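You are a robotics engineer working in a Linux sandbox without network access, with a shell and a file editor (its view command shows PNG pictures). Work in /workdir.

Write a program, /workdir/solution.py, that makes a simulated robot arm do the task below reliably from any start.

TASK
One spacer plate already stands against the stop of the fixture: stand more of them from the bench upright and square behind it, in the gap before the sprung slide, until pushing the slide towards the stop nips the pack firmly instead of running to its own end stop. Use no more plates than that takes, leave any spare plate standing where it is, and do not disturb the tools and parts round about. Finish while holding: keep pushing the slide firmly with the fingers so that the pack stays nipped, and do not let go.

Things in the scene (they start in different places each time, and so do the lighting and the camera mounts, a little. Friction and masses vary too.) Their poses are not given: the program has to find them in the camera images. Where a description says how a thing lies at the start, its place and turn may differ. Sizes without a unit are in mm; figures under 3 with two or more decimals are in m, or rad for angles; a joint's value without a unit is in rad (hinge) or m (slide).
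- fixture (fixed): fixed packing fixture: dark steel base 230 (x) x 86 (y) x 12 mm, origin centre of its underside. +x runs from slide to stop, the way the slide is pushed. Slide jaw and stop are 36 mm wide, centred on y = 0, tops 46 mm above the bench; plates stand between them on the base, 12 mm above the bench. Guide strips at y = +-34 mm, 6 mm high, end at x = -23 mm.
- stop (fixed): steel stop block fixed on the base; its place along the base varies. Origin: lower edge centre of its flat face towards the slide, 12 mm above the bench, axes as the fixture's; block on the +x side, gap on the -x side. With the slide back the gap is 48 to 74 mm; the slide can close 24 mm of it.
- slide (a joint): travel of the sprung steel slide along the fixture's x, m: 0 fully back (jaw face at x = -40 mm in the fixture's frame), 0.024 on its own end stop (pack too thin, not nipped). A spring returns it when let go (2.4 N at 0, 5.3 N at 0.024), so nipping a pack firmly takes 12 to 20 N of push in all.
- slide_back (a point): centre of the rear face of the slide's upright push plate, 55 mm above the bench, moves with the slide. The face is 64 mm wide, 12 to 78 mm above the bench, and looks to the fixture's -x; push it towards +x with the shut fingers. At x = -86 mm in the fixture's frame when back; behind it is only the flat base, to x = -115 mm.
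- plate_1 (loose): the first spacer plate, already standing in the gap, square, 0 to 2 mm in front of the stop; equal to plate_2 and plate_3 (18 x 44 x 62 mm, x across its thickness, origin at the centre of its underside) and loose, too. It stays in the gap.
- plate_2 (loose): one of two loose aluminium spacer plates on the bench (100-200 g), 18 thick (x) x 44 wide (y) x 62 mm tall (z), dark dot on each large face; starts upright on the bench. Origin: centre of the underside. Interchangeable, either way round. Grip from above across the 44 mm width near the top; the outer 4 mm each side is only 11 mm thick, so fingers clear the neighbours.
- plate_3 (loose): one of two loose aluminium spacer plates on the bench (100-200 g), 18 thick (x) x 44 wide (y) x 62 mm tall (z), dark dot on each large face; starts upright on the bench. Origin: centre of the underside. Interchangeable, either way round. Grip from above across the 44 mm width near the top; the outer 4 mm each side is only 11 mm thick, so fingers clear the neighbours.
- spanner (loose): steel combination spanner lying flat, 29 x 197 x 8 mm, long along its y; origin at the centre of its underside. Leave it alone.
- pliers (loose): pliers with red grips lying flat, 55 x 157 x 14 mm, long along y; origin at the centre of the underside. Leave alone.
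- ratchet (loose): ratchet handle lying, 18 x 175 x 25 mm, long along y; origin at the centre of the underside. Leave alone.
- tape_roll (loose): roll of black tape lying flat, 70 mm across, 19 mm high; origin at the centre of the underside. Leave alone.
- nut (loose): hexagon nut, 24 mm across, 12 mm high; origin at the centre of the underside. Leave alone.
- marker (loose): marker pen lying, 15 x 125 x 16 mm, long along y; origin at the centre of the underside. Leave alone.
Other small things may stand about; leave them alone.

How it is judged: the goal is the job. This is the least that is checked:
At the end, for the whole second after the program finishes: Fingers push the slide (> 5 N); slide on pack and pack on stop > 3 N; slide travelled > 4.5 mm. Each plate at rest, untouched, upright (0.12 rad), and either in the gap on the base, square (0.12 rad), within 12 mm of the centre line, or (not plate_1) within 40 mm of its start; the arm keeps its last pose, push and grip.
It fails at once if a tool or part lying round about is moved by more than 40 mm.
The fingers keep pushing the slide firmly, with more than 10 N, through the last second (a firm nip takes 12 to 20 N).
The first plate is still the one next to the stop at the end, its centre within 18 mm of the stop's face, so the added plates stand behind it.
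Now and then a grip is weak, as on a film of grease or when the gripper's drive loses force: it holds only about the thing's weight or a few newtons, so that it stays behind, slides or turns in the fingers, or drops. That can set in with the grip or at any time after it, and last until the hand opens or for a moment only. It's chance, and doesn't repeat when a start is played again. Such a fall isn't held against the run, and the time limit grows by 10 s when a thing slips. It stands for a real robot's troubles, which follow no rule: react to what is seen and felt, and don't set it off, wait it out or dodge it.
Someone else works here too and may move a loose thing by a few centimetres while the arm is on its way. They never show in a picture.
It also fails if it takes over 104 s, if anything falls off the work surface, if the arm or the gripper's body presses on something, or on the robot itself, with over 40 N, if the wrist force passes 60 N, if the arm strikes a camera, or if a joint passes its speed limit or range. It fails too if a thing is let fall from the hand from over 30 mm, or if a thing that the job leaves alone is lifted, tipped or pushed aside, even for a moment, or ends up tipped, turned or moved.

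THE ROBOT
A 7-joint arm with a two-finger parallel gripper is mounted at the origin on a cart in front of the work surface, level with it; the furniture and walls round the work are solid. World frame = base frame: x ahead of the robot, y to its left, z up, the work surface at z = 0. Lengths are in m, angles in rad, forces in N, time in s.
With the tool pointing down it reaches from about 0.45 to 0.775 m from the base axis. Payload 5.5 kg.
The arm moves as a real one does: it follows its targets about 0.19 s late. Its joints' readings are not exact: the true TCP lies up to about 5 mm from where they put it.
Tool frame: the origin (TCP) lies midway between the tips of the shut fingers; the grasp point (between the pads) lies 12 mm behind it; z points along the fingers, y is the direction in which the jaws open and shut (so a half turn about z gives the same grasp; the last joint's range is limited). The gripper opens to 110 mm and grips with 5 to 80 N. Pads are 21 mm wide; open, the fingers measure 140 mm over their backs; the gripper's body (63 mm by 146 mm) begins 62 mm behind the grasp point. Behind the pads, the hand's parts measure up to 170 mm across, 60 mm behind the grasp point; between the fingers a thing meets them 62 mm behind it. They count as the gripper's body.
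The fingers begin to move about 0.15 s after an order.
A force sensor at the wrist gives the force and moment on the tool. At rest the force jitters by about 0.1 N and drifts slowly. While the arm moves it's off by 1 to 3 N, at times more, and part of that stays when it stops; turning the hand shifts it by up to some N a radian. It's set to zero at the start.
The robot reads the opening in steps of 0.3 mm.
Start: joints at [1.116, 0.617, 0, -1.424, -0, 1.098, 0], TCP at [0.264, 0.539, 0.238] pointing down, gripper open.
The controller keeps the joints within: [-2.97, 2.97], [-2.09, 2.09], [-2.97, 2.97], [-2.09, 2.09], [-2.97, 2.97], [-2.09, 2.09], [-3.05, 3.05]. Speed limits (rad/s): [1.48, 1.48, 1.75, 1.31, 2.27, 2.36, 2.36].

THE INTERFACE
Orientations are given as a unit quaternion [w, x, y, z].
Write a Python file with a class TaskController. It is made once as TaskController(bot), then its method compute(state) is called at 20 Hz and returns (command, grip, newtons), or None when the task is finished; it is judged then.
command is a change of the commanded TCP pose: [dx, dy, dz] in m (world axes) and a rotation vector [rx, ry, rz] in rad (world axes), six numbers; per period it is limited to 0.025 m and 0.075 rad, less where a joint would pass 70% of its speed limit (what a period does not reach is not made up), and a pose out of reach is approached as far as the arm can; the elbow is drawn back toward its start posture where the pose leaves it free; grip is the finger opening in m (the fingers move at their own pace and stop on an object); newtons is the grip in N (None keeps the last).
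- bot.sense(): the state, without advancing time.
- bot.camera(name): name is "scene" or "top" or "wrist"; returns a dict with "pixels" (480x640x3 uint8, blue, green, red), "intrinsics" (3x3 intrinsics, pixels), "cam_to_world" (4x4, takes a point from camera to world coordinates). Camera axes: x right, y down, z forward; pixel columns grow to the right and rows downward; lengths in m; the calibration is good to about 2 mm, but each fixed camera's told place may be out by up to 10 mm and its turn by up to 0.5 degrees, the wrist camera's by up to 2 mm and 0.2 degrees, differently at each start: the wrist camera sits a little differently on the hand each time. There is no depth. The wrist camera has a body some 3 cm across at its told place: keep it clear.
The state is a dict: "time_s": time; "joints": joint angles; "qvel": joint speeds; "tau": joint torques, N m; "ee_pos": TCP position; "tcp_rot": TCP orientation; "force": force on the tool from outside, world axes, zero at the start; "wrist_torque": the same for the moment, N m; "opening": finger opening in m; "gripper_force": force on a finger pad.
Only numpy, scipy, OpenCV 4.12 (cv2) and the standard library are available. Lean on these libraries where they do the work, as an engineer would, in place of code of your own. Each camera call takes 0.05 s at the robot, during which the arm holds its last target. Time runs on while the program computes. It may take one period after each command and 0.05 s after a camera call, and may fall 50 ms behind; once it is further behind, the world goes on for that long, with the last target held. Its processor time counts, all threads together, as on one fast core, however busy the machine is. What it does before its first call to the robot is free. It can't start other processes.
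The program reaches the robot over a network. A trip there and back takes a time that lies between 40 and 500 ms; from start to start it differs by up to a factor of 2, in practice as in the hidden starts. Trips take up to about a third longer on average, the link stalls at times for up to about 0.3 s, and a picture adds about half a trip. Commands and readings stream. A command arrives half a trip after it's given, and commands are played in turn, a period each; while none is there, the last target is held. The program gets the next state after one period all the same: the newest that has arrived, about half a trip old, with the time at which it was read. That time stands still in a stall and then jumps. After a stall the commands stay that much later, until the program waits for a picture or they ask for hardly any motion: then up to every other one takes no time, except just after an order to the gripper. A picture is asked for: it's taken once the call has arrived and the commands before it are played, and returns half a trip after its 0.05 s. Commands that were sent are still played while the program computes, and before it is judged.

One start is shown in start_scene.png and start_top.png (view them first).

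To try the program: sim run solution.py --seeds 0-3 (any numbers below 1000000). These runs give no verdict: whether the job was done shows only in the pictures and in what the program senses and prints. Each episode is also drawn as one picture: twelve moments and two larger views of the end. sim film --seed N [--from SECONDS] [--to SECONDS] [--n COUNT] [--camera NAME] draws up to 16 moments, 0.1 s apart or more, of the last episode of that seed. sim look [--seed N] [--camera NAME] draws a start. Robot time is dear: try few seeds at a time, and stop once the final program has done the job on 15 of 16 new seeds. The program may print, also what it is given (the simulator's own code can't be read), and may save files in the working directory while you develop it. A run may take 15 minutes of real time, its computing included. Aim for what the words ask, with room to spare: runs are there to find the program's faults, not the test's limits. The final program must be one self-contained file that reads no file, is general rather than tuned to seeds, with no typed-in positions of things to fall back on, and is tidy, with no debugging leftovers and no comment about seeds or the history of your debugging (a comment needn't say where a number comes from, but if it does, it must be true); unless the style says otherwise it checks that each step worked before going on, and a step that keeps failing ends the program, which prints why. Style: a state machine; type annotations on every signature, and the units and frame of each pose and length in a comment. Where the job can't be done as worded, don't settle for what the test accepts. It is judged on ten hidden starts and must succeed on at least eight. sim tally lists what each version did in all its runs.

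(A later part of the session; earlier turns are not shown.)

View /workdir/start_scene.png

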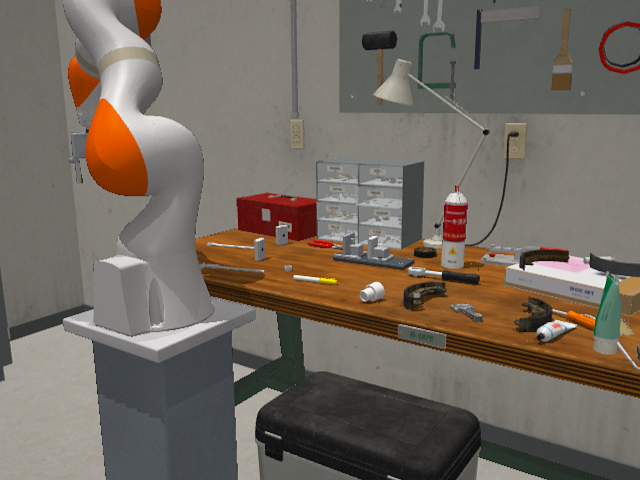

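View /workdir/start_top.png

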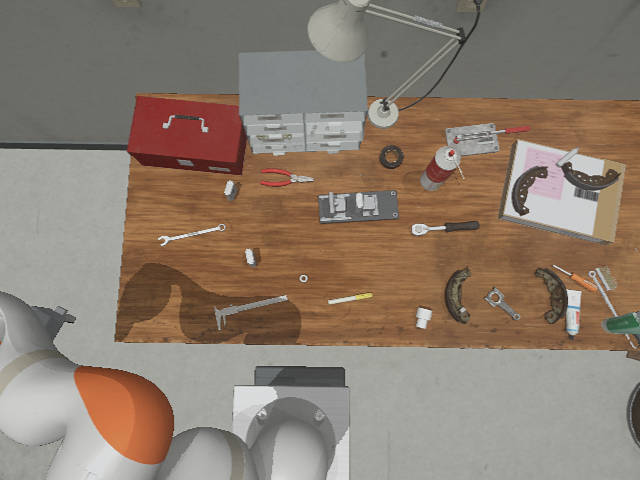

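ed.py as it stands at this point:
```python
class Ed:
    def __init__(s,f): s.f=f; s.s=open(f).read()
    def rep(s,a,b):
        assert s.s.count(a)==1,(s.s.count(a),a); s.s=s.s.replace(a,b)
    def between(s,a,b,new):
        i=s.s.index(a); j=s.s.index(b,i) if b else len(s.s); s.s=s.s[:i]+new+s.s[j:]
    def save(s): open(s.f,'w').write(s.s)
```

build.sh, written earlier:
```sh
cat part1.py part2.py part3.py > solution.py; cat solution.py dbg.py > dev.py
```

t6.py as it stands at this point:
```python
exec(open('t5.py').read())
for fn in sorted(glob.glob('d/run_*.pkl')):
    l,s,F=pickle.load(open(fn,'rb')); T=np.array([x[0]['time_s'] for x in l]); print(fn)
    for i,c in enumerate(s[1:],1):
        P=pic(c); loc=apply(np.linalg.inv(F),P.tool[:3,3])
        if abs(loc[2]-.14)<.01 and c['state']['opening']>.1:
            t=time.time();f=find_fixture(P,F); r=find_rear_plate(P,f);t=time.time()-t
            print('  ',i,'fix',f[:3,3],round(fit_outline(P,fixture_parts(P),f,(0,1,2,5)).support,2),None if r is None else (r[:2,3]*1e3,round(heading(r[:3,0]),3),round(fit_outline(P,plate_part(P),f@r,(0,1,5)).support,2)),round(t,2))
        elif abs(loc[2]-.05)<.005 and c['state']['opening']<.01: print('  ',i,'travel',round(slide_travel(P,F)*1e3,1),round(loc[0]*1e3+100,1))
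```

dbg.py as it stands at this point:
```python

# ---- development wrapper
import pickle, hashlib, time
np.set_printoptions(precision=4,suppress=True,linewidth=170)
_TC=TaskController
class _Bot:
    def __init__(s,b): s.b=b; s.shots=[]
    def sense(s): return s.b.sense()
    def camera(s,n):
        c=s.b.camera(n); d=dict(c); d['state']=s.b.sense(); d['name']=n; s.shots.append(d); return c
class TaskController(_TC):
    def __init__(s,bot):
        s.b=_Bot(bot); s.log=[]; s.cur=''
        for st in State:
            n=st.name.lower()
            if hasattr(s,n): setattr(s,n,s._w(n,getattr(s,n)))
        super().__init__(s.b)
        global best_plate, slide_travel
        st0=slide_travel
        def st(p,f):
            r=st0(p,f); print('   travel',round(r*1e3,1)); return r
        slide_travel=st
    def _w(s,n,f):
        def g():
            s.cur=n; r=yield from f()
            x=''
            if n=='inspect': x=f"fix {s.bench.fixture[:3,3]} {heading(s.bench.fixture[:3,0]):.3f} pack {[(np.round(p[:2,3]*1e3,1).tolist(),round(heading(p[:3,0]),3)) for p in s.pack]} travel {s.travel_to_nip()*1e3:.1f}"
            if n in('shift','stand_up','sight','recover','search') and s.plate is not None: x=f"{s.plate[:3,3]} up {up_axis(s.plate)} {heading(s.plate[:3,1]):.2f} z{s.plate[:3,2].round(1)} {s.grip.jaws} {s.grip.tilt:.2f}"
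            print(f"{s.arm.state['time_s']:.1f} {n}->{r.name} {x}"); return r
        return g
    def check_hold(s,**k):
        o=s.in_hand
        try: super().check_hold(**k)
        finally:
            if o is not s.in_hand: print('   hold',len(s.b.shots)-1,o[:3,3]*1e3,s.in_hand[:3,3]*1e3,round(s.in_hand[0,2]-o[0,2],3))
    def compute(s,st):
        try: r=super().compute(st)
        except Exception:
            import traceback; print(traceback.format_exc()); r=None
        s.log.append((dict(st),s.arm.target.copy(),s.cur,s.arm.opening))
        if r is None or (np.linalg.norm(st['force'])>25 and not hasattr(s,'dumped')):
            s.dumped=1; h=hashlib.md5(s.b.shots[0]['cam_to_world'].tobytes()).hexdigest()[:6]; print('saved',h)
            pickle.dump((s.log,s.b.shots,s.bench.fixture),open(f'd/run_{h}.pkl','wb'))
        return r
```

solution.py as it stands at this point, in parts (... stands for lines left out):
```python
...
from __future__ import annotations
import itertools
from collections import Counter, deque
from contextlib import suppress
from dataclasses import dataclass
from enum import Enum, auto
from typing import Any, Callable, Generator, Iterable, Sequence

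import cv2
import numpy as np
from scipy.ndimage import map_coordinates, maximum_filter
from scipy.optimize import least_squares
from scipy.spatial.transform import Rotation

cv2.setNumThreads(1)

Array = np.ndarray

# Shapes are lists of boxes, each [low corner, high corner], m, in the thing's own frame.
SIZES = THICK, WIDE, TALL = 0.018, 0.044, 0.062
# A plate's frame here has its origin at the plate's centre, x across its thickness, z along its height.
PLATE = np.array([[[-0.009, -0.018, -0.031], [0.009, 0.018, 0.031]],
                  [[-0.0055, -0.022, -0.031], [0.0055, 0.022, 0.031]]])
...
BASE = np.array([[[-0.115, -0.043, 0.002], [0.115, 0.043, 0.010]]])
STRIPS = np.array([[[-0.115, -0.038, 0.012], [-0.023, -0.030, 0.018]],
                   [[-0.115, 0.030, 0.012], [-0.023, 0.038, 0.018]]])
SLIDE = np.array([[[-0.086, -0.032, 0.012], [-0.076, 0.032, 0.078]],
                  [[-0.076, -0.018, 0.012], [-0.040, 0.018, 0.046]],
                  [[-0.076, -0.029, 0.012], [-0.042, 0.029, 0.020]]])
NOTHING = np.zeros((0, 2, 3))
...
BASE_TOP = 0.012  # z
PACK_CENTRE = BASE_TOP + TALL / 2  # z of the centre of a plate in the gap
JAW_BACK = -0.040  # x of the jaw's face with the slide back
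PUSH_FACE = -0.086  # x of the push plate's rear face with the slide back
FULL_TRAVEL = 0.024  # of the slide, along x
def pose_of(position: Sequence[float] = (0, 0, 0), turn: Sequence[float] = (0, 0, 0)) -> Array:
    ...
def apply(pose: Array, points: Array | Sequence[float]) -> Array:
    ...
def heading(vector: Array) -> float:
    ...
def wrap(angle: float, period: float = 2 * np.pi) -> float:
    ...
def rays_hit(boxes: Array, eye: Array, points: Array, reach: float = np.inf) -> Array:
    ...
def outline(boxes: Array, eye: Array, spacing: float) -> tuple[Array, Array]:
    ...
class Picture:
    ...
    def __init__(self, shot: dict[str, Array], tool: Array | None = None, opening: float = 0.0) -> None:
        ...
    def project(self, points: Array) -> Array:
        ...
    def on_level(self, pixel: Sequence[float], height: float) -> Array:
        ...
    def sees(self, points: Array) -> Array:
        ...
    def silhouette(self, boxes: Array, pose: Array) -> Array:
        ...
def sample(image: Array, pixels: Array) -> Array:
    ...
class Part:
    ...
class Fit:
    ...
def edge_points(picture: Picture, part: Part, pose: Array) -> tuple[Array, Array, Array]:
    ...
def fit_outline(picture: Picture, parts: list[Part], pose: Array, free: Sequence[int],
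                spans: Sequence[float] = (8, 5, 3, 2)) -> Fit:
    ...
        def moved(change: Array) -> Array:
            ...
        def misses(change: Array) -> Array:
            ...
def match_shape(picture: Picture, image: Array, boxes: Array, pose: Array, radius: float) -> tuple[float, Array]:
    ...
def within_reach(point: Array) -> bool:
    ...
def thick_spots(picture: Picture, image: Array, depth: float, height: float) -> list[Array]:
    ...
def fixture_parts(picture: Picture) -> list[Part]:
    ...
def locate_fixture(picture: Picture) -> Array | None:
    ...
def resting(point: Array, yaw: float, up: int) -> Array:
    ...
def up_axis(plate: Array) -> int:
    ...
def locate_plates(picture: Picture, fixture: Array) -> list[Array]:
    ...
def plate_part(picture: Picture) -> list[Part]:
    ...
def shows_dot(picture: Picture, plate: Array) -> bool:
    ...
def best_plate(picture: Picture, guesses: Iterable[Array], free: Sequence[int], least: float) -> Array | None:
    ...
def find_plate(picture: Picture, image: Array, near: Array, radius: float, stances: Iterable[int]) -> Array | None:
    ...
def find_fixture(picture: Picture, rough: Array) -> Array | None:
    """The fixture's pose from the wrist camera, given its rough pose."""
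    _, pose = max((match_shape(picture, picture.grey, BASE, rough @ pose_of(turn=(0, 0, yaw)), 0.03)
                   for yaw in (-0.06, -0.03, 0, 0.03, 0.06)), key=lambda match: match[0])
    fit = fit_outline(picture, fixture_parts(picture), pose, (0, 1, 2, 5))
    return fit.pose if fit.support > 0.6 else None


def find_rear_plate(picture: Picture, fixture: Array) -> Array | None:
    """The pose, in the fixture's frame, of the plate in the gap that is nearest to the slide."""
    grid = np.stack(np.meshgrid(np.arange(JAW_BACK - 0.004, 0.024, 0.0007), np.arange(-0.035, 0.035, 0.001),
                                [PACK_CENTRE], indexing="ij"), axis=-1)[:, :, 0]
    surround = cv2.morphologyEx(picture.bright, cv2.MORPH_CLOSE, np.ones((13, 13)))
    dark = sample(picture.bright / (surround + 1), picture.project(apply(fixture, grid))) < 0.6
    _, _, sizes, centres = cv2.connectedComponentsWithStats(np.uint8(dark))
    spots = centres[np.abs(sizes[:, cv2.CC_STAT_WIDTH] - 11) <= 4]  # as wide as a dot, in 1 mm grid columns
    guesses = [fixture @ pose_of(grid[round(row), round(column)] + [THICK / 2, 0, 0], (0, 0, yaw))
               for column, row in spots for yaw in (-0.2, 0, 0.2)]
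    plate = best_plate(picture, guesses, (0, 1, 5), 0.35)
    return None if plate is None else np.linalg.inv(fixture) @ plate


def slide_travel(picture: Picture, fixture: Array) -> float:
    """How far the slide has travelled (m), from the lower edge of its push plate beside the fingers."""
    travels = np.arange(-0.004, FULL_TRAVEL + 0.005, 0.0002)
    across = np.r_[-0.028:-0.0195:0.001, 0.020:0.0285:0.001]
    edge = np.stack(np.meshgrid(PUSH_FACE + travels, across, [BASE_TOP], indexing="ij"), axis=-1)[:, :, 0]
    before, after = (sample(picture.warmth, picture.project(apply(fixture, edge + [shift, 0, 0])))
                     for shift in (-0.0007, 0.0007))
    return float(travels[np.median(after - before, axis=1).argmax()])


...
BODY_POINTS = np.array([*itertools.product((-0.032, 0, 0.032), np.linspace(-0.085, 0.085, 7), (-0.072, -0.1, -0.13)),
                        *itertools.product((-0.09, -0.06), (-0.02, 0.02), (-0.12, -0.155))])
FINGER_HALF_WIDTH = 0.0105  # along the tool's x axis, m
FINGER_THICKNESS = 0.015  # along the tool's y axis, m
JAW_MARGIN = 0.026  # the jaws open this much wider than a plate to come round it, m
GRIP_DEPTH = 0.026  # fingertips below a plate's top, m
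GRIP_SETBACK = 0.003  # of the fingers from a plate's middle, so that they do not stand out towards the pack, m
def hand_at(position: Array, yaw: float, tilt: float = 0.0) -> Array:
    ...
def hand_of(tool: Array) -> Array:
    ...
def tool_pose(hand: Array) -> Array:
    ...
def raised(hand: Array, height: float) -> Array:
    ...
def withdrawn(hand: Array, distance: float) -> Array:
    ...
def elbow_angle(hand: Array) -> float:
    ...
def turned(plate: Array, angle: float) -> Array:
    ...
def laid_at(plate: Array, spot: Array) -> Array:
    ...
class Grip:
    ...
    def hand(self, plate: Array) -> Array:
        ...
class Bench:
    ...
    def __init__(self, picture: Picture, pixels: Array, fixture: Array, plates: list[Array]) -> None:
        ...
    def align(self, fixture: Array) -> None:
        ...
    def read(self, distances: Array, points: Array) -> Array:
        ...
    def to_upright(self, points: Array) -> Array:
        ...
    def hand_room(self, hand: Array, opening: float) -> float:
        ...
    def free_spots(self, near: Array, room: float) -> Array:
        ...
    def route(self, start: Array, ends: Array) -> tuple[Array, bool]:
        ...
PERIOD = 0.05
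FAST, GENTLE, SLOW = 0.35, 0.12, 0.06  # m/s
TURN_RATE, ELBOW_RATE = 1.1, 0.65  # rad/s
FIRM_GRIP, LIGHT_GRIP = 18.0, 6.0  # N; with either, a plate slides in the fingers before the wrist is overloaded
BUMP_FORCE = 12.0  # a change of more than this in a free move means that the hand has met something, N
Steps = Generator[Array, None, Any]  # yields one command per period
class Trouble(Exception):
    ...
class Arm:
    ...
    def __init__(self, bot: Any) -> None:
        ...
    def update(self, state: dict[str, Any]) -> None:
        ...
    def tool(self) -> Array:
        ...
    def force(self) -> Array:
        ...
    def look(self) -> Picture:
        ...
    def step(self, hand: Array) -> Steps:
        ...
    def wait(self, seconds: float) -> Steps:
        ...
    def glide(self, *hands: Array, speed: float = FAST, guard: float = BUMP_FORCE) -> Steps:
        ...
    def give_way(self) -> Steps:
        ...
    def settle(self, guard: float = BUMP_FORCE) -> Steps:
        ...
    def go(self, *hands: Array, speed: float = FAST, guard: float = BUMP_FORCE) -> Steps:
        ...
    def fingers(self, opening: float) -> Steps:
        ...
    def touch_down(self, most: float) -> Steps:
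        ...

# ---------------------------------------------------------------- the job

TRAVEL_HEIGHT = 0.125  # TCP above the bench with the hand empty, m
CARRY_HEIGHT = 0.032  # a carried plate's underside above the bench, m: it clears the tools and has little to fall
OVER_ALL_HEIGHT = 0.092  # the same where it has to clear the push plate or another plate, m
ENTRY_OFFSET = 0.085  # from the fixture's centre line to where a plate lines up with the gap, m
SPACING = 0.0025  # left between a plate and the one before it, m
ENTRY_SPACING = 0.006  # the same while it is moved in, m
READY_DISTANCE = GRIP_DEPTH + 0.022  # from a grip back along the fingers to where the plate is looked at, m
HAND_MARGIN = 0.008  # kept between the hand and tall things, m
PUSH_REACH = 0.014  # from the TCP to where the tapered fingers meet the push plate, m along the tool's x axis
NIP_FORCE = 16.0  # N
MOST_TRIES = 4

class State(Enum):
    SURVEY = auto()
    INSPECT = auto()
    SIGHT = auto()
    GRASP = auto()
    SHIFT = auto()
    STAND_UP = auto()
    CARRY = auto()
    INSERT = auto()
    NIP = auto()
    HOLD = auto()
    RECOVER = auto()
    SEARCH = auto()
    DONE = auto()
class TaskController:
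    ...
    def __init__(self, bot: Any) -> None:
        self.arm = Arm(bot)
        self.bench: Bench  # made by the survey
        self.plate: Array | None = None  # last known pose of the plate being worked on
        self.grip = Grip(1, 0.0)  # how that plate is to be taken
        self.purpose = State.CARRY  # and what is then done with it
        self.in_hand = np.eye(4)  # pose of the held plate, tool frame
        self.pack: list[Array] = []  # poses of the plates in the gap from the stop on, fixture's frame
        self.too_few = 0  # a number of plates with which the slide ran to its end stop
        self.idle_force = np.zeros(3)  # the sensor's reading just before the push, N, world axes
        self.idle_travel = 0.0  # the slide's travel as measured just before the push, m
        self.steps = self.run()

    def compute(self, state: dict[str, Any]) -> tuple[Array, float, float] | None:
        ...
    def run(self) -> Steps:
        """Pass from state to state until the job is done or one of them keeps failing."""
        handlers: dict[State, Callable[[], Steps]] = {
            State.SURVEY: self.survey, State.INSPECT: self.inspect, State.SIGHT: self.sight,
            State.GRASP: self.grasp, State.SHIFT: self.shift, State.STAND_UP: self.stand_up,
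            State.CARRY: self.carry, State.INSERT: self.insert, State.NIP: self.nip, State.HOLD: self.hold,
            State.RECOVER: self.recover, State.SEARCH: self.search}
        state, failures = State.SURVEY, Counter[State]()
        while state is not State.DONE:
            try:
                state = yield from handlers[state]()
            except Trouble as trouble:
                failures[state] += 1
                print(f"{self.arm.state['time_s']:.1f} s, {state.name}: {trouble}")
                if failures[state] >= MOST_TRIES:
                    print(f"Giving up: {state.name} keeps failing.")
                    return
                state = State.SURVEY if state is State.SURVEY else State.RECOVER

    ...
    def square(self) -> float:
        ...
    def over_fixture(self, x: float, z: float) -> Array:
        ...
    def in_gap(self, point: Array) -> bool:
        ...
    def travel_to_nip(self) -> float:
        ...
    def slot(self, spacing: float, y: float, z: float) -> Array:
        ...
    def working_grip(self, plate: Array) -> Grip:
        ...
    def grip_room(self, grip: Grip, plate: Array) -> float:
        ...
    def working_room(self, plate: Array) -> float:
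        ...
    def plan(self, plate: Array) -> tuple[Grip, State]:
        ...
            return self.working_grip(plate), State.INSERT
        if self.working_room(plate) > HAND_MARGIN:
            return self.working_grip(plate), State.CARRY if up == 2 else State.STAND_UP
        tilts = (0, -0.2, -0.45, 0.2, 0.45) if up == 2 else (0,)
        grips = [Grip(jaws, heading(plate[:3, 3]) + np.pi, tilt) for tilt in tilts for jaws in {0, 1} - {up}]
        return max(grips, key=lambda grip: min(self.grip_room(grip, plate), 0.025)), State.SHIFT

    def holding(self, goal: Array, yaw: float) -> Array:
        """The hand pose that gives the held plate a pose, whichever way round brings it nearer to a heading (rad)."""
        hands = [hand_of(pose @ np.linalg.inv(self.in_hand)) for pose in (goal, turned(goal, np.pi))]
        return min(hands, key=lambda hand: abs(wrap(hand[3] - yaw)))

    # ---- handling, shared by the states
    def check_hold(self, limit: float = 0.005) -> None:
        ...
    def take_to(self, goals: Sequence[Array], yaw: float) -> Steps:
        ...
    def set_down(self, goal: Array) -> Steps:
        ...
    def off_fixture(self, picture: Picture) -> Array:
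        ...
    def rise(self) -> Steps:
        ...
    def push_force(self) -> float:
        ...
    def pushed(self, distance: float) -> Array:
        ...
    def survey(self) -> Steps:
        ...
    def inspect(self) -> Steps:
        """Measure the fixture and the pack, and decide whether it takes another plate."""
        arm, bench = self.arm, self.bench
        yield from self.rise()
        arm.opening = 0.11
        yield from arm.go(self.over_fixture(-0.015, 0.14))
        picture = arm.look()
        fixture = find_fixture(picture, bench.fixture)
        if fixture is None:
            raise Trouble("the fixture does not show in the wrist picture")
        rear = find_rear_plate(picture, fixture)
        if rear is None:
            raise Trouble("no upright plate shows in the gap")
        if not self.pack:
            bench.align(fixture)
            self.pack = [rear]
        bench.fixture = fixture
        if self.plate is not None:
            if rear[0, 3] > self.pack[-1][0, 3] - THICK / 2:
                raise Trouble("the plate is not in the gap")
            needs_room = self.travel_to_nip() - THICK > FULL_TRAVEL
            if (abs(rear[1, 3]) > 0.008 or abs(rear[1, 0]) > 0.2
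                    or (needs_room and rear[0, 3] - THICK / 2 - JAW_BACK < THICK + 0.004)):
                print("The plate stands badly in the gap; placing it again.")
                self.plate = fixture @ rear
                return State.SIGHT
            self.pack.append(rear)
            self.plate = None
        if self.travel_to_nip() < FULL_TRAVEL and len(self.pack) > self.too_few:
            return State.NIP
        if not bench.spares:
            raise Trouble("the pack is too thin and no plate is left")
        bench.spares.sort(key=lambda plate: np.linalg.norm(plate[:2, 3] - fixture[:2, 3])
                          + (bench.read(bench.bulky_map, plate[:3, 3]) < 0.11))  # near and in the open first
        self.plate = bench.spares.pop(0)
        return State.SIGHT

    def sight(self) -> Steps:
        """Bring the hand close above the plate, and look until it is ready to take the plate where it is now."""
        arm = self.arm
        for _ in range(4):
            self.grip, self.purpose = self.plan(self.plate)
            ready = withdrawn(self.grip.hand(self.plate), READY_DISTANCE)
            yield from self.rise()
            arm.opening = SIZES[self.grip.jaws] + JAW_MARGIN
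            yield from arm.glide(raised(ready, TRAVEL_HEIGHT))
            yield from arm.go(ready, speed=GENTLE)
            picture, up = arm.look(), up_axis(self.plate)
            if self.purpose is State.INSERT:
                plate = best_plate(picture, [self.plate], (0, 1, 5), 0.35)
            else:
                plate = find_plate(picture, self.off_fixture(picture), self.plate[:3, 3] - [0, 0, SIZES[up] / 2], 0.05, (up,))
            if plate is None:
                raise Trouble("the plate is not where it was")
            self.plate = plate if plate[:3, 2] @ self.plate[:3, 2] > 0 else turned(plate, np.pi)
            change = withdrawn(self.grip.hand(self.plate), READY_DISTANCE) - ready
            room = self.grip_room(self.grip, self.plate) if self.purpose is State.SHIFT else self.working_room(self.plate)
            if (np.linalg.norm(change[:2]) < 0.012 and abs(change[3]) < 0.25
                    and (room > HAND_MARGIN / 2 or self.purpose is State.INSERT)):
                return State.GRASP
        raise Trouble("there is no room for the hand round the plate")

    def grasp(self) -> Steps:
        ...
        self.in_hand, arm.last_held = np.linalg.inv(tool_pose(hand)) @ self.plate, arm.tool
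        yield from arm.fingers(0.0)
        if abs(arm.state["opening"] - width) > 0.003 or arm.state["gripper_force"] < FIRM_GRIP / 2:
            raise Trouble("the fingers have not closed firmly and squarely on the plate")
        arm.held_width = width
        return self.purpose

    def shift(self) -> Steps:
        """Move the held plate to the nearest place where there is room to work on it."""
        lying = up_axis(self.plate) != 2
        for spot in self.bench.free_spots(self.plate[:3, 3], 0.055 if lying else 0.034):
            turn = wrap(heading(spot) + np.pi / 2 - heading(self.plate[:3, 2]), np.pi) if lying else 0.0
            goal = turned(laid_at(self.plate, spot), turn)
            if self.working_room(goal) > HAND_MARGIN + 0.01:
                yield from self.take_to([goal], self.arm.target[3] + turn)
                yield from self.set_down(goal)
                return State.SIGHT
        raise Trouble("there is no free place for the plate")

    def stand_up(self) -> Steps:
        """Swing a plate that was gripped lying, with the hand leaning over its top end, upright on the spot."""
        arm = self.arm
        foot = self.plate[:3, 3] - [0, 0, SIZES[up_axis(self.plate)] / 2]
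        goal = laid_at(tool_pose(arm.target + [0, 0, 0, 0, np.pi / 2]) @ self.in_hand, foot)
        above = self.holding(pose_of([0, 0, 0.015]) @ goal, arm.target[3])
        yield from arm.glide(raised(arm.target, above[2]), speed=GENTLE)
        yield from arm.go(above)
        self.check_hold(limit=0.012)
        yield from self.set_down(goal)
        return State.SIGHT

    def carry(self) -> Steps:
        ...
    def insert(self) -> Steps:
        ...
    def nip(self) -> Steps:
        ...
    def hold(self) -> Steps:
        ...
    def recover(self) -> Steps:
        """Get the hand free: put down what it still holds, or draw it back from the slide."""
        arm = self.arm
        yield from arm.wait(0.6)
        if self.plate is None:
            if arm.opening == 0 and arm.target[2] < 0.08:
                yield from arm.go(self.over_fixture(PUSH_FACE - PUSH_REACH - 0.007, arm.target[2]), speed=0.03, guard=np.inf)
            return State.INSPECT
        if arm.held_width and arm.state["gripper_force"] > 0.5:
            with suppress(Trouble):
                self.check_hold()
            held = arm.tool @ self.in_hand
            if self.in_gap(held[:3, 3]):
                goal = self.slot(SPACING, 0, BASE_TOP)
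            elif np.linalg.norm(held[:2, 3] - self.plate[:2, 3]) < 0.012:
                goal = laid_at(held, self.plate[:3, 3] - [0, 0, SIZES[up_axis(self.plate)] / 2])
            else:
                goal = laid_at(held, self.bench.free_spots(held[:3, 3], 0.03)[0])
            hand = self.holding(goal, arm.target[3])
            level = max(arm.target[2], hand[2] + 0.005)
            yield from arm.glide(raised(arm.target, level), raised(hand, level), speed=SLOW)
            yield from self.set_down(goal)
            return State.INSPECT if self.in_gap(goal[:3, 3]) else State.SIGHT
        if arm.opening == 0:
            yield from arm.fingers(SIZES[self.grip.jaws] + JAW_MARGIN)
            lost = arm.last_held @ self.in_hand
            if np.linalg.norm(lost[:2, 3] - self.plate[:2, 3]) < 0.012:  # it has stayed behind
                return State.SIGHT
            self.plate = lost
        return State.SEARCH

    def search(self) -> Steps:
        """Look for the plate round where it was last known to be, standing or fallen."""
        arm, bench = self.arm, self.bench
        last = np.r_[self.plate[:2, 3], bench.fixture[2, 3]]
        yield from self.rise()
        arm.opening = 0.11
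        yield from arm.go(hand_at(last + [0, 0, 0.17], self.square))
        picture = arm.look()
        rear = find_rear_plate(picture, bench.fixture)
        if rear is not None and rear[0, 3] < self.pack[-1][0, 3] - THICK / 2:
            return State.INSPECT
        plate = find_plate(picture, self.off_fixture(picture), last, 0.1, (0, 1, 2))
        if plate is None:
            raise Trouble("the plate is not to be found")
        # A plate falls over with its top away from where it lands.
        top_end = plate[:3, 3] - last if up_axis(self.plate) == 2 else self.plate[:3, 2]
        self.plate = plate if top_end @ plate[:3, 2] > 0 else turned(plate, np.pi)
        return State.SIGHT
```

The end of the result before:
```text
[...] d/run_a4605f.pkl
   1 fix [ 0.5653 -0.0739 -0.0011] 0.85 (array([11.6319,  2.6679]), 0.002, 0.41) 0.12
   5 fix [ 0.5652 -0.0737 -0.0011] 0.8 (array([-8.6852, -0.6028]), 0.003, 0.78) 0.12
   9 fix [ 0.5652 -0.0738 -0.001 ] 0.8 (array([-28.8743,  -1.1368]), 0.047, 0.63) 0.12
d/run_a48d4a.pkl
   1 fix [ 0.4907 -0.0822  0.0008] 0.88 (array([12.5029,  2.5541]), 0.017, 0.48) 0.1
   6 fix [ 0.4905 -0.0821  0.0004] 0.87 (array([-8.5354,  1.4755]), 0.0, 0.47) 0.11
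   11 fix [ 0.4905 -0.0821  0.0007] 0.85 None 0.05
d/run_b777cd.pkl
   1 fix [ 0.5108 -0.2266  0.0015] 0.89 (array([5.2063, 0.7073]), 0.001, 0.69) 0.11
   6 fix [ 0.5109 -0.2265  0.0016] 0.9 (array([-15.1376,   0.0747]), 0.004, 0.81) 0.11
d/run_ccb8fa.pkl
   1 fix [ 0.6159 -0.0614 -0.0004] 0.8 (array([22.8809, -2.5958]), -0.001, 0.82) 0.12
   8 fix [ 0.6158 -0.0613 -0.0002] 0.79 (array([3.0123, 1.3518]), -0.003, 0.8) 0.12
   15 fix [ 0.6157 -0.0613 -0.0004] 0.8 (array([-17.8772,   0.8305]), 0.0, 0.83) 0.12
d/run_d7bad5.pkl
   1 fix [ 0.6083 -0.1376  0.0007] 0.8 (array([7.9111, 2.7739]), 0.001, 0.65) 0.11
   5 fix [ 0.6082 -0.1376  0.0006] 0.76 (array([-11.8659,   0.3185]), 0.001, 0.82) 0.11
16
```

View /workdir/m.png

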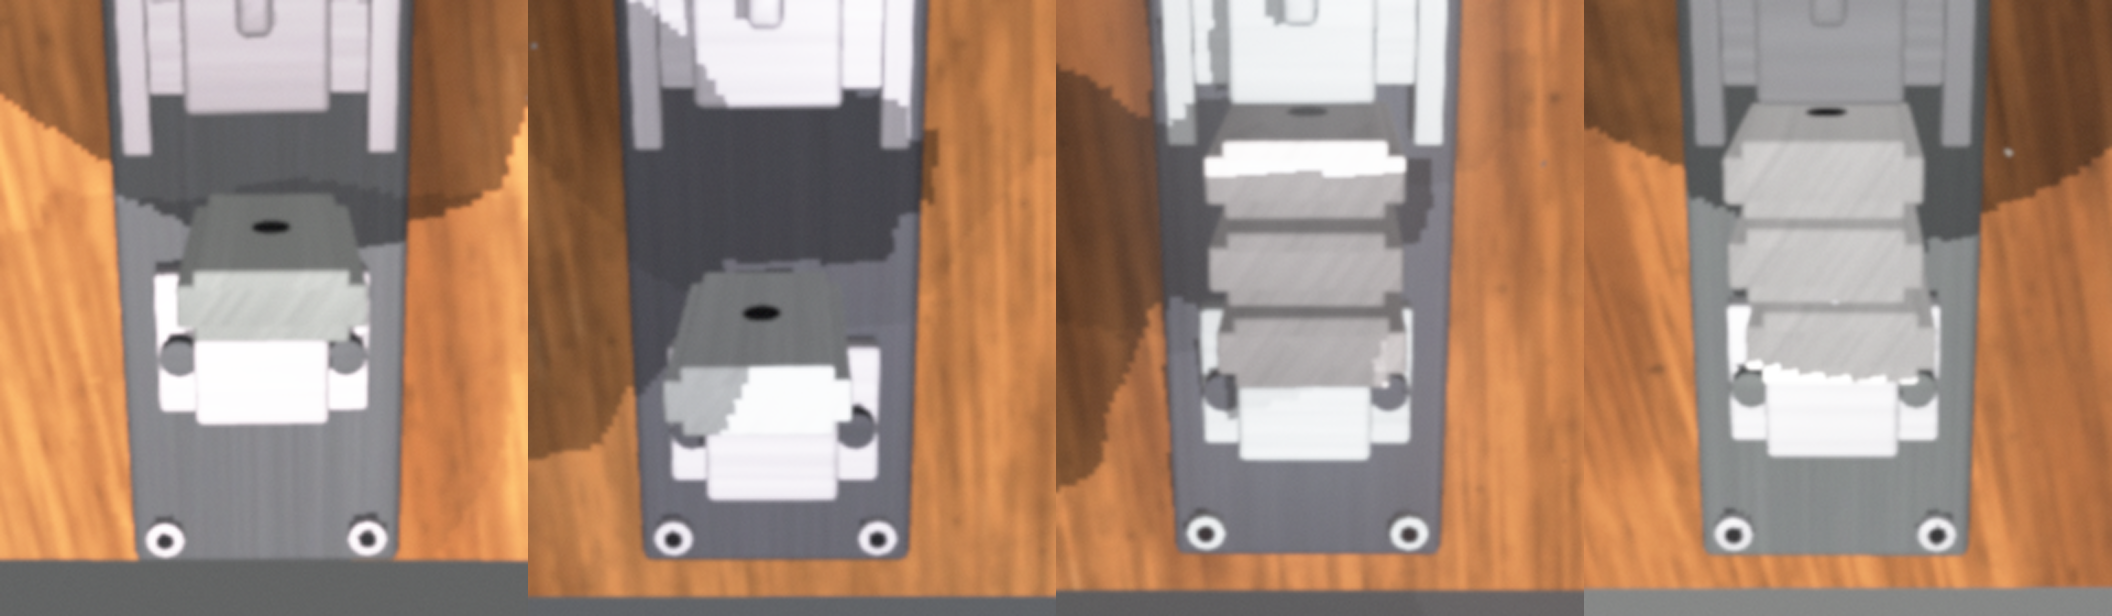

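```bash
cd /workdir; python3 - <<'E'
from ed import Ed
e=Ed('part2.py')
e.between("def find_rear_plate","def slide_travel",'''def plan_view(picture: Picture, image: Array, frame: Array, xs: Array, ys: Array, z: float) -> Array:
    """An image's values on a grid of points (m) in a frame: a row for each x, a column for each y."""
    points = np.stack(np.meshgrid(xs, ys, [z], indexing="ij"), axis=-1)[:, :, 0]
    return sample(image, picture.project(apply(frame, points)))


def find_rear_plate(picture: Picture, fixture: Array) -> Array | None:
    """The pose, in the fixture's frame, of the upright plate in the gap that is nearest to the slide.

    A plate's outline can be lost against the base, so this goes by the dot on its face and by the
    edge between that face and its brighter top, which must lie straight above the dot.
    """
    xs, ys = np.arange(JAW_BACK - 0.002, 0.024, 0.0002), np.arange(-0.036, 0.036, 0.0005)
    face = np.mean([plan_view(picture, picture.bright, fixture, xs, ys, PACK_CENTRE + z)
                    for z in np.linspace(-0.005, 0.005, 7)], axis=0)
    flank = cv2.blur(face, (9, 1))
    darkness = 1 - cv2.blur(face, (21, 1))[:, 22:-22] / np.minimum(flank[:, :-44], flank[:, 44:])
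    rows, columns = np.nonzero((darkness > 0.1) & (darkness == maximum_filter(darkness, 41)))
    along, across = np.arange(-0.006, 0.006, 0.0002), np.linspace(-0.015, 0.015, 16)
    for row, column in sorted(zip(rows, columns), key=lambda spot: -darkness[spot]):
        dot = pose_of([xs[row], ys[column + 22], PACK_CENTRE])
        top = np.log(plan_view(picture, picture.bright, fixture @ dot, along, across, TALL / 2) + 5)
        rise = top[6:] - top[:-6]
        edge = along[3:-3][rise.argmax(axis=0)]
        slope, offset = siegelslopes(edge, across)
        on_line = (np.abs(edge - offset - slope * across) < 0.0006) & (rise.max(axis=0) > 0.025)
        if on_line.mean() > 0.55 and abs(offset) < 0.002:
            return dot @ pose_of([offset / 2, 0, 0], (0, 0, -np.arctan(slope))) @ pose_of([THICK / 2, 0, 0])
    return None


''')
e.between("    edge = np.stack(np.meshgrid(PUSH_FACE","    return float(travels","""    before, after = (plan_view(picture, picture.warmth, fixture, PUSH_FACE + travels + shift, across, BASE_TOP)
                     for shift in (-0.0007, 0.0007))
""")
e.save()
e=Ed('part1.py')
e.rep("from scipy.spatial.transform import Rotation\n","from scipy.spatial.transform import Rotation\nfrom scipy.stats import siegelslopes\n")
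e.save()
e=Ed('part3.py')
e.rep("\nSPACING = 0.0025","\nSPACING = 0.0012")
e.rep("                plate = best_plate(picture, [self.plate], (0, 1, 5), 0.35)","                rear = find_rear_plate(picture, self.bench.fixture)\n                plate = None if rear is None else self.bench.fixture @ rear")
e.between("    def shift(","    def stand_up(",'''    def shift(self) -> Steps:
        """Move the held plate to a place where there is room to work on it."""
        goal = self.roomy_place(self.plate)
        turn = heading(goal[:3, self.grip.jaws]) - heading(self.plate[:3, self.grip.jaws])
        yield from self.take_to([goal], self.arm.target[3] + turn)
        yield from self.set_down(goal)
        return State.SIGHT

''')
e.rep("    def holding(",'''    def roomy_place(self, plate: Array) -> Array:
        """The nearest resting pose on bare bench, with the same side up, in which a plate can be worked on."""
        lying = up_axis(plate) != 2
        for spot in self.bench.free_spots(plate[:3, 3], 0.055 if lying else 0.034):
            turn = wrap(heading(spot) + np.pi / 2 - heading(plate[:3, 2]), np.pi) if lying else 0.0
            goal = turned(laid_at(plate, spot), turn)
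            if self.working_room(goal) > HAND_MARGIN + 0.008:
                return goal
        raise Trouble("there is no free place for the plate")

    def holding(''')
e.rep("goal = laid_at(held, self.bench.free_spots(held[:3, 3], 0.03)[0])","goal = self.roomy_place(held)")
e.save()
E
sh build.sh; sed -i 's/,round(fit_outline(P,plate_part(P),f@r,(0,1,5)).support,2))/)/' t6.py; sed "s/            return dot @/            print('     dark %.2f line %.2f off %.2f rise %.2f n %d'%(darkness[row,column],on_line.mean(),offset*1e3,np.median(rise.max(axis=0)),len(rows)),end='');return dot @/" solution.py > s_dbg.py; sed 's/solution.py/s_dbg.py/' t5.py > t5d.py; sed 's/t5.py/t5d.py/' t6.py > t6d.py; python3 t6d.py | grep -v travel
```

```text
d/run_171bf0.pkl
     dark 0.39 line 1.00 off -0.40 rise 0.27 n 3   1 fix [ 0.5983 -0.0902 -0.0022] 0.77 (array([11.8,  3. ]), 0.0) 0.07
     dark 0.35 line 1.00 off -0.20 rise 0.30 n 3   5 fix [ 0.5983 -0.0906 -0.0014] 0.86 (array([-8.9,  0.5]), 0.0) 0.07
     dark 0.29 line 0.81 off -0.20 rise 0.31 n 5   9 fix [ 0.5982 -0.0906 -0.0014] 0.81 (array([-29.1,   0. ]), 0.0) 0.07
d/run_2abd29.pkl
     dark 0.46 line 1.00 off -0.00 rise 0.21 n 5   1 fix [ 0.5594 -0.0863 -0.0007] 0.78 (array([20.2, -0.5]), 0.0) 0.07
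     dark 0.44 line 1.00 off -0.20 rise 0.22 n 5   6 fix [ 0.5594 -0.0861 -0.0005] 0.77 (array([0.5, 0. ]), 0.0) 0.08
     dark 0.39 line 1.00 off -0.40 rise 0.24 n 5   10 fix [ 0.5593 -0.086  -0.0005] 0.78 (array([-19.4,   0. ]), 0.0) 0.08
d/run_30fedc.pkl
     dark 0.45 line 1.00 off -0.60 rise 0.06 n 4   1 fix [ 0.6491 -0.0453  0.002 ] 0.86 (array([20.7,  3. ]), 0.0) 0.07
     dark 0.43 line 0.75 off -0.40 rise 0.06 n 4   5 fix [ 0.649  -0.0453  0.0021] 0.88 (array([-0.2,  1. ]), 0.0) 0.07
     dark 0.41 line 1.00 off -0.40 rise 0.27 n 5   12 fix [ 0.649  -0.0454  0.002 ] 0.85 (array([-20. ,   0.5]), 0.0) 0.07
d/run_47ffcb.pkl
     dark 0.36 line 1.00 off -0.60 rise 0.34 n 3   1 fix [ 0.5503 -0.0091  0.0003] 0.84 (array([19.3,  2. ]), 0.0) 0.07
     dark 0.31 line 0.94 off -0.20 rise 0.14 n 5   5 fix [ 0.55   -0.0096  0.0008] 0.85 (array([-1.3,  1. ]), 0.0) 0.07
     dark 0.31 line 1.00 off -0.20 rise 0.14 n 6   12 fix [ 0.5501 -0.0095  0.0009] 0.85 (array([-21.7,   0. ]), 0.0) 0.07
d/run_4fd04a.pkl
     dark 0.46 line 1.00 off -0.43 rise 0.45 n 4   1 fix [ 0.4634 -0.1799  0.0004] 0.77 (array([23.9847, -2.2751]), 0.025) 0.07
     dark 0.46 line 1.00 off -0.40 rise 0.46 n 4   2 fix [ 0.4634 -0.1799  0.0002] 0.78 (array([24.2, -2.5]), 0.0) 0.07
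     dark 0.46 line 1.00 off -0.45 rise 0.46 n 4   3 fix [ 0.4634 -0.1799  0.0001] 0.77 (array([24.1731, -2.2649]), 0.026) 0.07
     dark 0.45 line 1.00 off -0.20 rise 0.31 n 4   7 fix [ 0.4634 -0.1798  0.0003] 0.76 (array([1.7, 1. ]), 0.0) 0.07
     dark 0.42 line 1.00 off -0.40 rise 0.32 n 5   18 fix [ 0.4634 -0.1801  0.0005] 0.77 (array([-18.8,   0.5]), 0.0) 0.07
d/run_8f07d4.pkl
     dark 0.44 line 1.00 off -0.30 rise 0.35 n 6   1 fix [ 0.5803 -0.1494 -0.0024] 0.76 (array([-0.7503,  2.9216]), -0.009) 0.07
     dark 0.44 line 1.00 off -0.20 rise 0.35 n 7   2 fix [ 0.5803 -0.1494 -0.0024] 0.75 (array([-0.7,  3. ]), 0.0) 0.07
     dark 0.44 line 1.00 off -0.20 rise 0.35 n 6   3 fix [ 0.5804 -0.1494 -0.0025] 0.75 (array([-0.7,  3. ]), 0.0) 0.07
     dark 0.44 line 1.00 off -0.26 rise 0.35 n 6   4 fix [ 0.5804 -0.1494 -0.0025] 0.75 (array([-0.7283,  2.9   ]), -0.011) 0.07
d/run_a4605f.pkl
   1 fix [ 0.5653 -0.0739 -0.0011] 0.85 None 0.07
     dark 0.42 line 1.00 off -0.20 rise 0.13 n 4   5 fix [ 0.5652 -0.0737 -0.0011] 0.8 (array([-8.9, -0.5]), 0.0) 0.07
     dark 0.39 line 0.75 off -0.20 rise 0.15 n 3   9 fix [ 0.5652 -0.0738 -0.001 ] 0.8 (array([-29.1,  -1. ]), 0.0) 0.07
d/run_a48d4a.pkl
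     dark 0.31 line 1.00 off -0.00 rise 0.24 n 3   1 fix [ 0.4907 -0.0822  0.0008] 0.88 (array([12.2,  2.5]), 0.0) 0.07
     dark 0.27 line 1.00 off -0.00 rise 0.27 n 6   6 fix [ 0.4905 -0.0821  0.0004] 0.87 (array([-8.2,  1.5]), 0.0) 0.07
     dark 0.17 line 1.00 off -0.40 rise 0.46 n 6   11 fix [ 0.4905 -0.0821  0.0007] 0.85 (array([-29.4,   1.5]), 0.0) 0.07
d/run_b777cd.pkl
     dark 0.40 line 1.00 off -0.20 rise 0.06 n 3   1 fix [ 0.5108 -0.2266  0.0015] 0.89 (array([4.5, 0.5]), 0.0) 0.07
     dark 0.38 line 1.00 off -0.00 rise 0.06 n 5   6 fix [ 0.5109 -0.2265  0.0016] 0.9 (array([-15.8,   0. ]), 0.0) 0.07
d/run_ccb8fa.pkl
     dark 0.44 line 1.00 off -0.60 rise 0.23 n 3   1 fix [ 0.6159 -0.0614 -0.0004] 0.8 (array([22.5, -3. ]), 0.0) 0.08
     dark 0.43 line 1.00 off -0.20 rise 0.24 n 3   8 fix [ 0.6158 -0.0613 -0.0002] 0.79 (array([2.3, 1. ]), 0.0) 0.07
     dark 0.40 line 1.00 off -0.40 rise 0.26 n 6   15 fix [ 0.6157 -0.0613 -0.0004] 0.8 (array([-17.8,   0.5]), 0.0) 0.08
d/run_d7bad5.pkl
     dark 0.43 line 1.00 off -0.60 rise 0.10 n 4   1 fix [ 0.6083 -0.1376  0.0007] 0.8 (array([7.5, 3. ]), 0.0) 0.08
     dark 0.40 line 1.00 off -0.10 rise 0.11 n 5   5 fix [ 0.6082 -0.1376  0.0006] 0.76 (array([-12.45,   0.5 ]), 0.0) 0.07
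```

```bash
cd /workdir; cat > t7.py <<'E'
exec(open('t5.py').read())
l,s,F=pickle.load(open('d/run_a4605f.pkl','rb'));P=pic(s[1]);F=find_fixture(P,F)
print(plan_view(P,P.bright,F,np.arange(-.004,.010,.0005),np.linspace(-.012,.018,7),.074).T.round())
cv2.imwrite('m.png',cv2.resize(s[1]['pixels'][200:400,220:420],None,fx=4,fy=4,interpolation=cv2.INTER_CUBIC))
E
python3 t7.py
```

View /workdir/m.png

```text
[[164. 165. 165. 165. 165. 165. 165. 165. 166. 166. 168. 172. 182. 193. 200. 203. 206. 214. 230. 245. 252. 254. 255. 255. 255. 255. 255. 255.]
 [170. 170. 170. 169. 169. 169. 169. 169. 168. 169. 170. 174. 182. 193. 199. 200. 200. 199. 199. 201. 208. 220. 231. 241. 250. 254. 255. 255.]
 [166. 165. 165. 166. 165. 165. 165. 165. 165. 164. 166. 170. 179. 190. 196. 199. 200. 200. 201. 202. 206. 219. 240. 251. 254. 255. 255. 255.]
 [162. 163. 163. 163. 163. 163. 163. 163. 162. 162. 163. 167. 176. 187. 195. 198. 200. 200. 201. 202. 203. 205. 214. 232. 246. 253. 255. 255.]
 [167. 166. 166. 166. 165. 165. 165. 165. 165. 165. 166. 170. 179. 190. 198. 202. 204. 205. 205. 205. 205. 204. 205. 209. 218. 233. 248. 254.]
 [167. 167. 167. 167. 166. 166. 166. 166. 166. 167. 168. 172. 181. 191. 199. 203. 205. 205. 205. 205. 204. 205. 213. 229. 246. 253. 255. 255.]
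 [165. 165. 165. 165. 165. 165. 164. 164. 164. 165. 166. 169. 177. 188. 196. 200. 200. 200. 199. 200. 200. 200. 201. 204. 211. 226. 245. 253.]]
```

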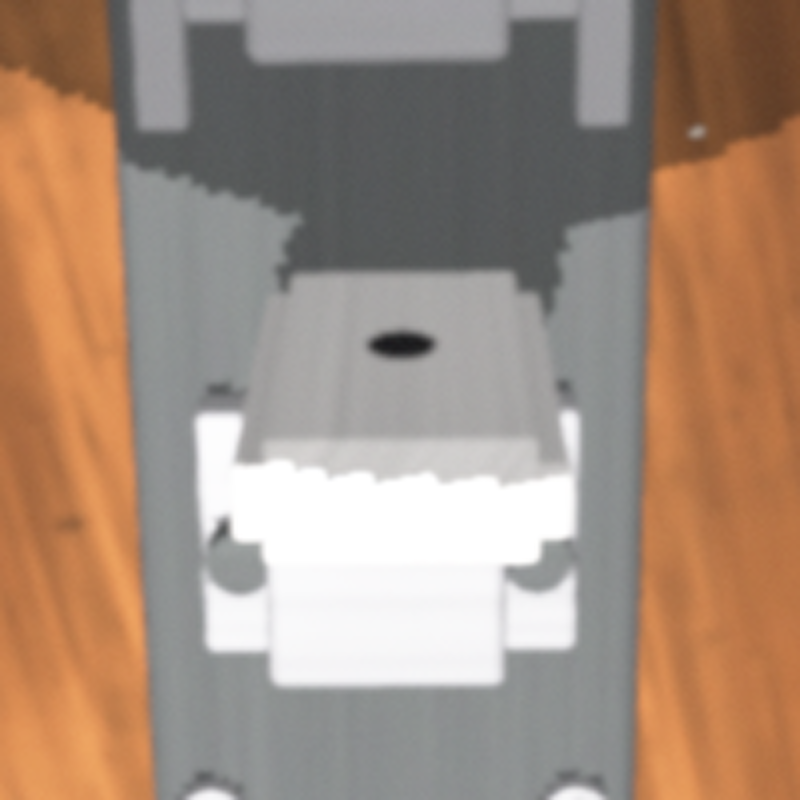

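```bash
cd /workdir; python3 - <<'E'
from ed import Ed
e=Ed('part2.py')
e.between("    along, across = np.arange(-0.006","    return None\n\n\ndef slide_travel",'''    lines = [pose_of([shift, 0, 0], (0, 0, yaw))
             for shift in np.arange(-0.0016, 0.0017, 0.0002) for yaw in np.arange(-0.42, 0.43, 0.03)]
    edge = np.array(list(itertools.product((-0.0006, 0.0006), np.linspace(-0.016, 0.016, 17), (TALL / 2,))))
    edges = np.array([apply(line, edge) for line in lines])
    for row, column in sorted(zip(rows, columns), key=lambda spot: -darkness[spot]):
        dot = pose_of([xs[row], ys[column + 22], PACK_CENTRE])
        before, after = np.split(sample(picture.bright, picture.project(apply(fixture @ dot, edges))), 2, axis=1)
        rise = np.quantile((after - before) / (after + before + 1), 0.35, axis=1)
        if rise.max() > 0.01:
            return dot @ lines[rise.argmax()] @ pose_of([THICK / 2, 0, 0])
        if darkness[row, column] > 0.25:  # the top may be lit just as the face is
            return dot @ pose_of([THICK / 2, 0, 0])
''')
e.save()
e=Ed('part1.py'); e.rep("from scipy.stats import siegelslopes\n",""); e.save()
e=Ed('part3.py')
e.rep("        state, failures = State.SURVEY, Counter[State]()","        state = State.SURVEY")
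e.s=e.s.replace(" failures[state]"," self.failures[state]")
e.rep("        self.steps = self.run()","        self.failures: Counter[State] = Counter()\n        self.steps = self.run()")
e.rep("        yield from arm.go(self.over_fixture(-0.015, 0.14))","        retries = self.failures[State.INSPECT]  # each takes another view, with other shadows\n        yield from arm.go(self.over_fixture(-0.015 - 0.008 * retries, 0.14 + 0.015 * retries))")
e.rep("hand_at(last + [0, 0, 0.17], self.square)","hand_at(last + [0, 0, 0.17], self.square + 0.4 * (-1) ** retries * ((retries + 1) // 2))")
e.rep("        last = np.r_[self.plate[:2, 3], bench.fixture[2, 3]]\n","        last = np.r_[self.plate[:2, 3], bench.fixture[2, 3]]\n        retries = self.failures[State.SEARCH]  # each takes another view\n")
e.save()
e=Ed('dbg.py'); e.rep("heading(p[:3,0]),3)) for p in s.pack]} travel","heading(p[:3,0]),3)) for p in s.pack]} trav"); e.save()
E
sh build.sh; python3 t6.py | grep fix | sed 's/.*array//' | paste - - -
cat > fault.py <<'E'

# ---- development only: make the hand lose the first plate in mid-carry, leaning so that it falls over
_TC2=TaskController
class TaskController(_TC2):
    done_fault=False
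    def take_to(s,goals,yaw):
        if s.done_fault or s.purpose is not State.CARRY:
            yield from super().take_to(goals,yaw); return
        s.done_fault=True; arm=s.arm
        way,clear=s.bench.route(arm.target[:3],np.array([g[:3,3] for g in goals]))
        rng=np.random.default_rng(int(s.plate[0,3]*1e6)); lean=rng.choice([-0.42,0.42])
        z=arm.target[2]+0.03
        yield from arm.go(raised(arm.target,z),speed=GENTLE)
        p=way[0]+(way[1]-way[0])*rng.uniform(0,0.7)
        h=np.r_[p[:2],z,arm.target[3]+rng.uniform(-.4,.4),lean]
        yield from arm.go(h,speed=GENTLE)
        arm.last_held=arm.tool; print('FAULT lean',lean,'top towards',-np.sign(lean)*np.array([np.cos(h[3]),np.sin(h[3])]))
        yield from arm.go(raised(h,z-0.022),speed=GENTLE)
        yield from arm.fingers(0.07)
        yield from arm.go(raised(h,0.08),speed=GENTLE)
        yield from arm.fingers(0)
        raise Trouble('induced drop')
E
cat dev.py fault.py > devf.py; sim run devf.py --seeds 3,5,7 | grep -v -e '  travel' -e drawn -e survey  -e 'nip->'
```

```text
([11.6,  3. ]), -0.0) 0.09	([-32.8, -21. ]), 0.0) 0.09	([-32.8, -20.5]), 0.0) 0.09
([20.2, -0.5]), -0.0) 0.09	([-32.8,  22. ]), 0.0) 0.1	([-32.6,  22. ]), 0.0) 0.09
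([20.4,  3. ]), -0.0) 0.08	([-0.404,  1.27 ]), 0.03) 0.08	([-20.2,   0.5]), -0.0) 0.09
([-28.4, -20.5]), 0.0) 0.08	([-1.4,  1. ]), -0.0) 0.08	([-21.8,   0. ]), -0.0) 0.08
([-32.,  23.]), 0.0) 0.09	([-32.,  23.]), 0.0) 0.09	([-32.,  23.]), 0.0) 0.08
([-32.2,  23. ]), 0.0) 0.08	([-32.4,  23. ]), 0.0) 0.08	([-33.,  22.]), 0.0) 0.1
([-33.,  22.]), 0.0) 0.09	([-33.,  22.]), 0.0) 0.08	([-33.,  22.]), 0.0) 0.07
([11.2,  2.5]), -0.0) 0.08	([-9. , -0.5]), -0.0) 0.08	([-29.2,  -1. ]), -0.0) 0.09
([-32.8,  23. ]), 0.0) 0.09	([-32.6,  22. ]), 0.0) 0.09	([-31.8, -21.5]), 0.0) 0.08
([4.6, 0.5]), -0.0) 0.08	([-16.,   0.]), -0.0) 0.08	([22.2, -3. ]), -0.0) 0.09
([2.2, 1. ]), -0.0) 0.09	([-32.8, -21. ]), 0.0) 0.09	([7.2, 3. ]), -0.0) 0.08
([-12.6,   0.5]), -0.0) 0.09		
seed 3: ran (99.47 s, 3.73 s of it while the program computed)
  peaks (forces smoothed over 0.04 s; joint_speed as a share of its limit): {'wrist_N': 2.98, 'joint_speed': 0.5}; upsets: ['plate_2 was moved 25 mm at 1.9 s']
  printed:
    4.5 inspect->SIGHT fix [ 0.5108 -0.2266  0.0015] -1.446 pack [([4.6, 0.5], -0.0)] trav 36.6
    10.1 sight->GRASP [0.4356 0.2394 0.0306] up 2 -2.82 z[0. 0. 1.] 1 0.00
    12.5 grasp->CARRY 
    FAULT lean -0.42 top towards [ 0.2155 -0.9765]
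    21.9 s, CARRY: induced drop
    23.4 recover->SEARCH [ 0.5945 -0.1685  0.0387] up 2 -2.92 z[ 0.1 -0.4  0.9] 1 0.00
    25.5 search->SIGHT [ 0.6008 -0.1933  0.0112] up 0 -2.92 z[ 0.2 -1.   0. ] 1 0.00
    39.2 s, SIGHT: there is no room for the hand round the plate
    39.9 recover->SEARCH [ 0.6001 -0.1928  0.0101] up 0 -2.92 z[ 0.2 -1.   0. ] 1 0.00
    44.7 search->SIGHT [ 0.6008 -0.1929  0.0109] up 0 -2.92 z[ 0.2 -1.   0. ] 1 0.00
    58.3 s, SIGHT: there is no room for the hand round the plate
    59.0 recover->SEARCH [ 0.6    -0.1926  0.0097] up 0 -2.92 z[ 0.2 -1.   0. ] 1 0.00
    63.8 search->SIGHT [ 0.6008 -0.1929  0.0109] up 0 -2.92 z[ 0.2 -1.   0. ] 1 0.00
    78.2 s, SIGHT: there is no room for the hand round the plate
    78.9 recover->SEARCH [ 0.6    -0.1926  0.0097] up 0 -2.92 z[ 0.2 -1.   0. ] 1 0.00
    83.7 search->SIGHT [ 0.6008 -0.1929  0.0109] up 0 -2.92 z[ 0.2 -1.   0. ] 1 0.00
    97.8 s, SIGHT: there is no room for the hand round the plate
    Giving up: SIGHT keeps failing.
    saved b777cd
seed 5: ran (85.19 s, 0.66 s of it while the program computed)
  peaks (forces smoothed over 0.04 s; joint_speed as a share of its limit): {'wrist_N': 3.43, 'joint_speed': 0.47}
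  printed:
    4.2 inspect->NIP fix [ 0.5803 -0.1494 -0.0024] -1.695 pack [([-33.0, 22.0], 0.0)] trav -1.0
    21.2 s, HOLD: the push does not settle
    22.9 recover->INSPECT 
    25.0 inspect->NIP fix [ 0.5803 -0.1493 -0.0025] -1.694 pack [([-33.0, 22.0], 0.0)] trav -1.0
    42.0 s, HOLD: the push does not settle
    43.7 recover->INSPECT 
    45.7 inspect->NIP fix [ 0.5802 -0.1496 -0.0025] -1.694 pack [([-33.0, 22.0], 0.0)] trav -1.0
    62.8 s, HOLD: the push does not settle
    64.5 recover->INSPECT 
    66.6 inspect->NIP fix [ 0.5803 -0.1494 -0.0025] -1.694 pack [([-33.0, 22.0], 0.0)] trav -1.0
    83.7 s, HOLD: the push does not settle
    Giving up: HOLD keeps failing.
    saved 8f07d4
seed 7: ran (76.98 s, 3.77 s of it while the program computed)
  peaks (forces smoothed over 0.04 s; joint_speed as a share of its limit): {'wrist_N': 3.43, 'joint_speed': 0.48}
  printed:
    4.5 inspect->SIGHT fix [ 0.6083 -0.1376  0.0006] -1.826 pack [([7.4, 3.0], -0.0)] trav 39.4
    8.0 sight->GRASP [0.5407 0.3391 0.0307] up 2 2.98 z[0. 0. 1.] 1 0.00
    10.5 grasp->CARRY 
    FAULT lean 0.42 top towards [0.2743 0.9616]
    19.9 s, CARRY: induced drop
    21.3 recover->SEARCH [ 0.5262 -0.0967  0.0407] up 2 2.86 z[0.1 0.4 0.9] 1 0.00
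    23.5 search->SIGHT [ 0.5362 -0.0815  0.0094] up 0 -0.40 z[0.4 0.9 0. ] 1 0.00
    34.5 s, SIGHT: there is no room for the hand round the plate
    35.2 recover->SEARCH [ 0.5363 -0.0805  0.0098] up 0 -0.40 z[0.4 0.9 0. ] 1 0.00
    37.1 search->SIGHT [ 0.5366 -0.0813  0.0103] up 0 -0.40 z[0.4 0.9 0. ] 1 0.00
    48.1 s, SIGHT: there is no room for the hand round the plate
    48.8 recover->SEARCH [ 0.5363 -0.0804  0.0098] up 0 -0.40 z[0.4 0.9 0. ] 1 0.00
    50.7 search->SIGHT [ 0.5366 -0.0813  0.0102] up 0 -0.40 z[0.4 0.9 0. ] 1 0.00
    61.7 s, SIGHT: there is no room for the hand round the plate
    62.4 recover->SEARCH [ 0.5363 -0.0806  0.0092] up 0 -0.40 z[0.4 0.9 0. ] 1 0.00
    64.4 search->SIGHT [ 0.5366 -0.0813  0.01  ] up 0 -0.40 z[0.4 0.9 0. ] 1 0.00
    75.3 s, SIGHT: there is no room for the hand round the plate
    Giving up: SIGHT keeps failing.
    saved d7bad5
3 run
```

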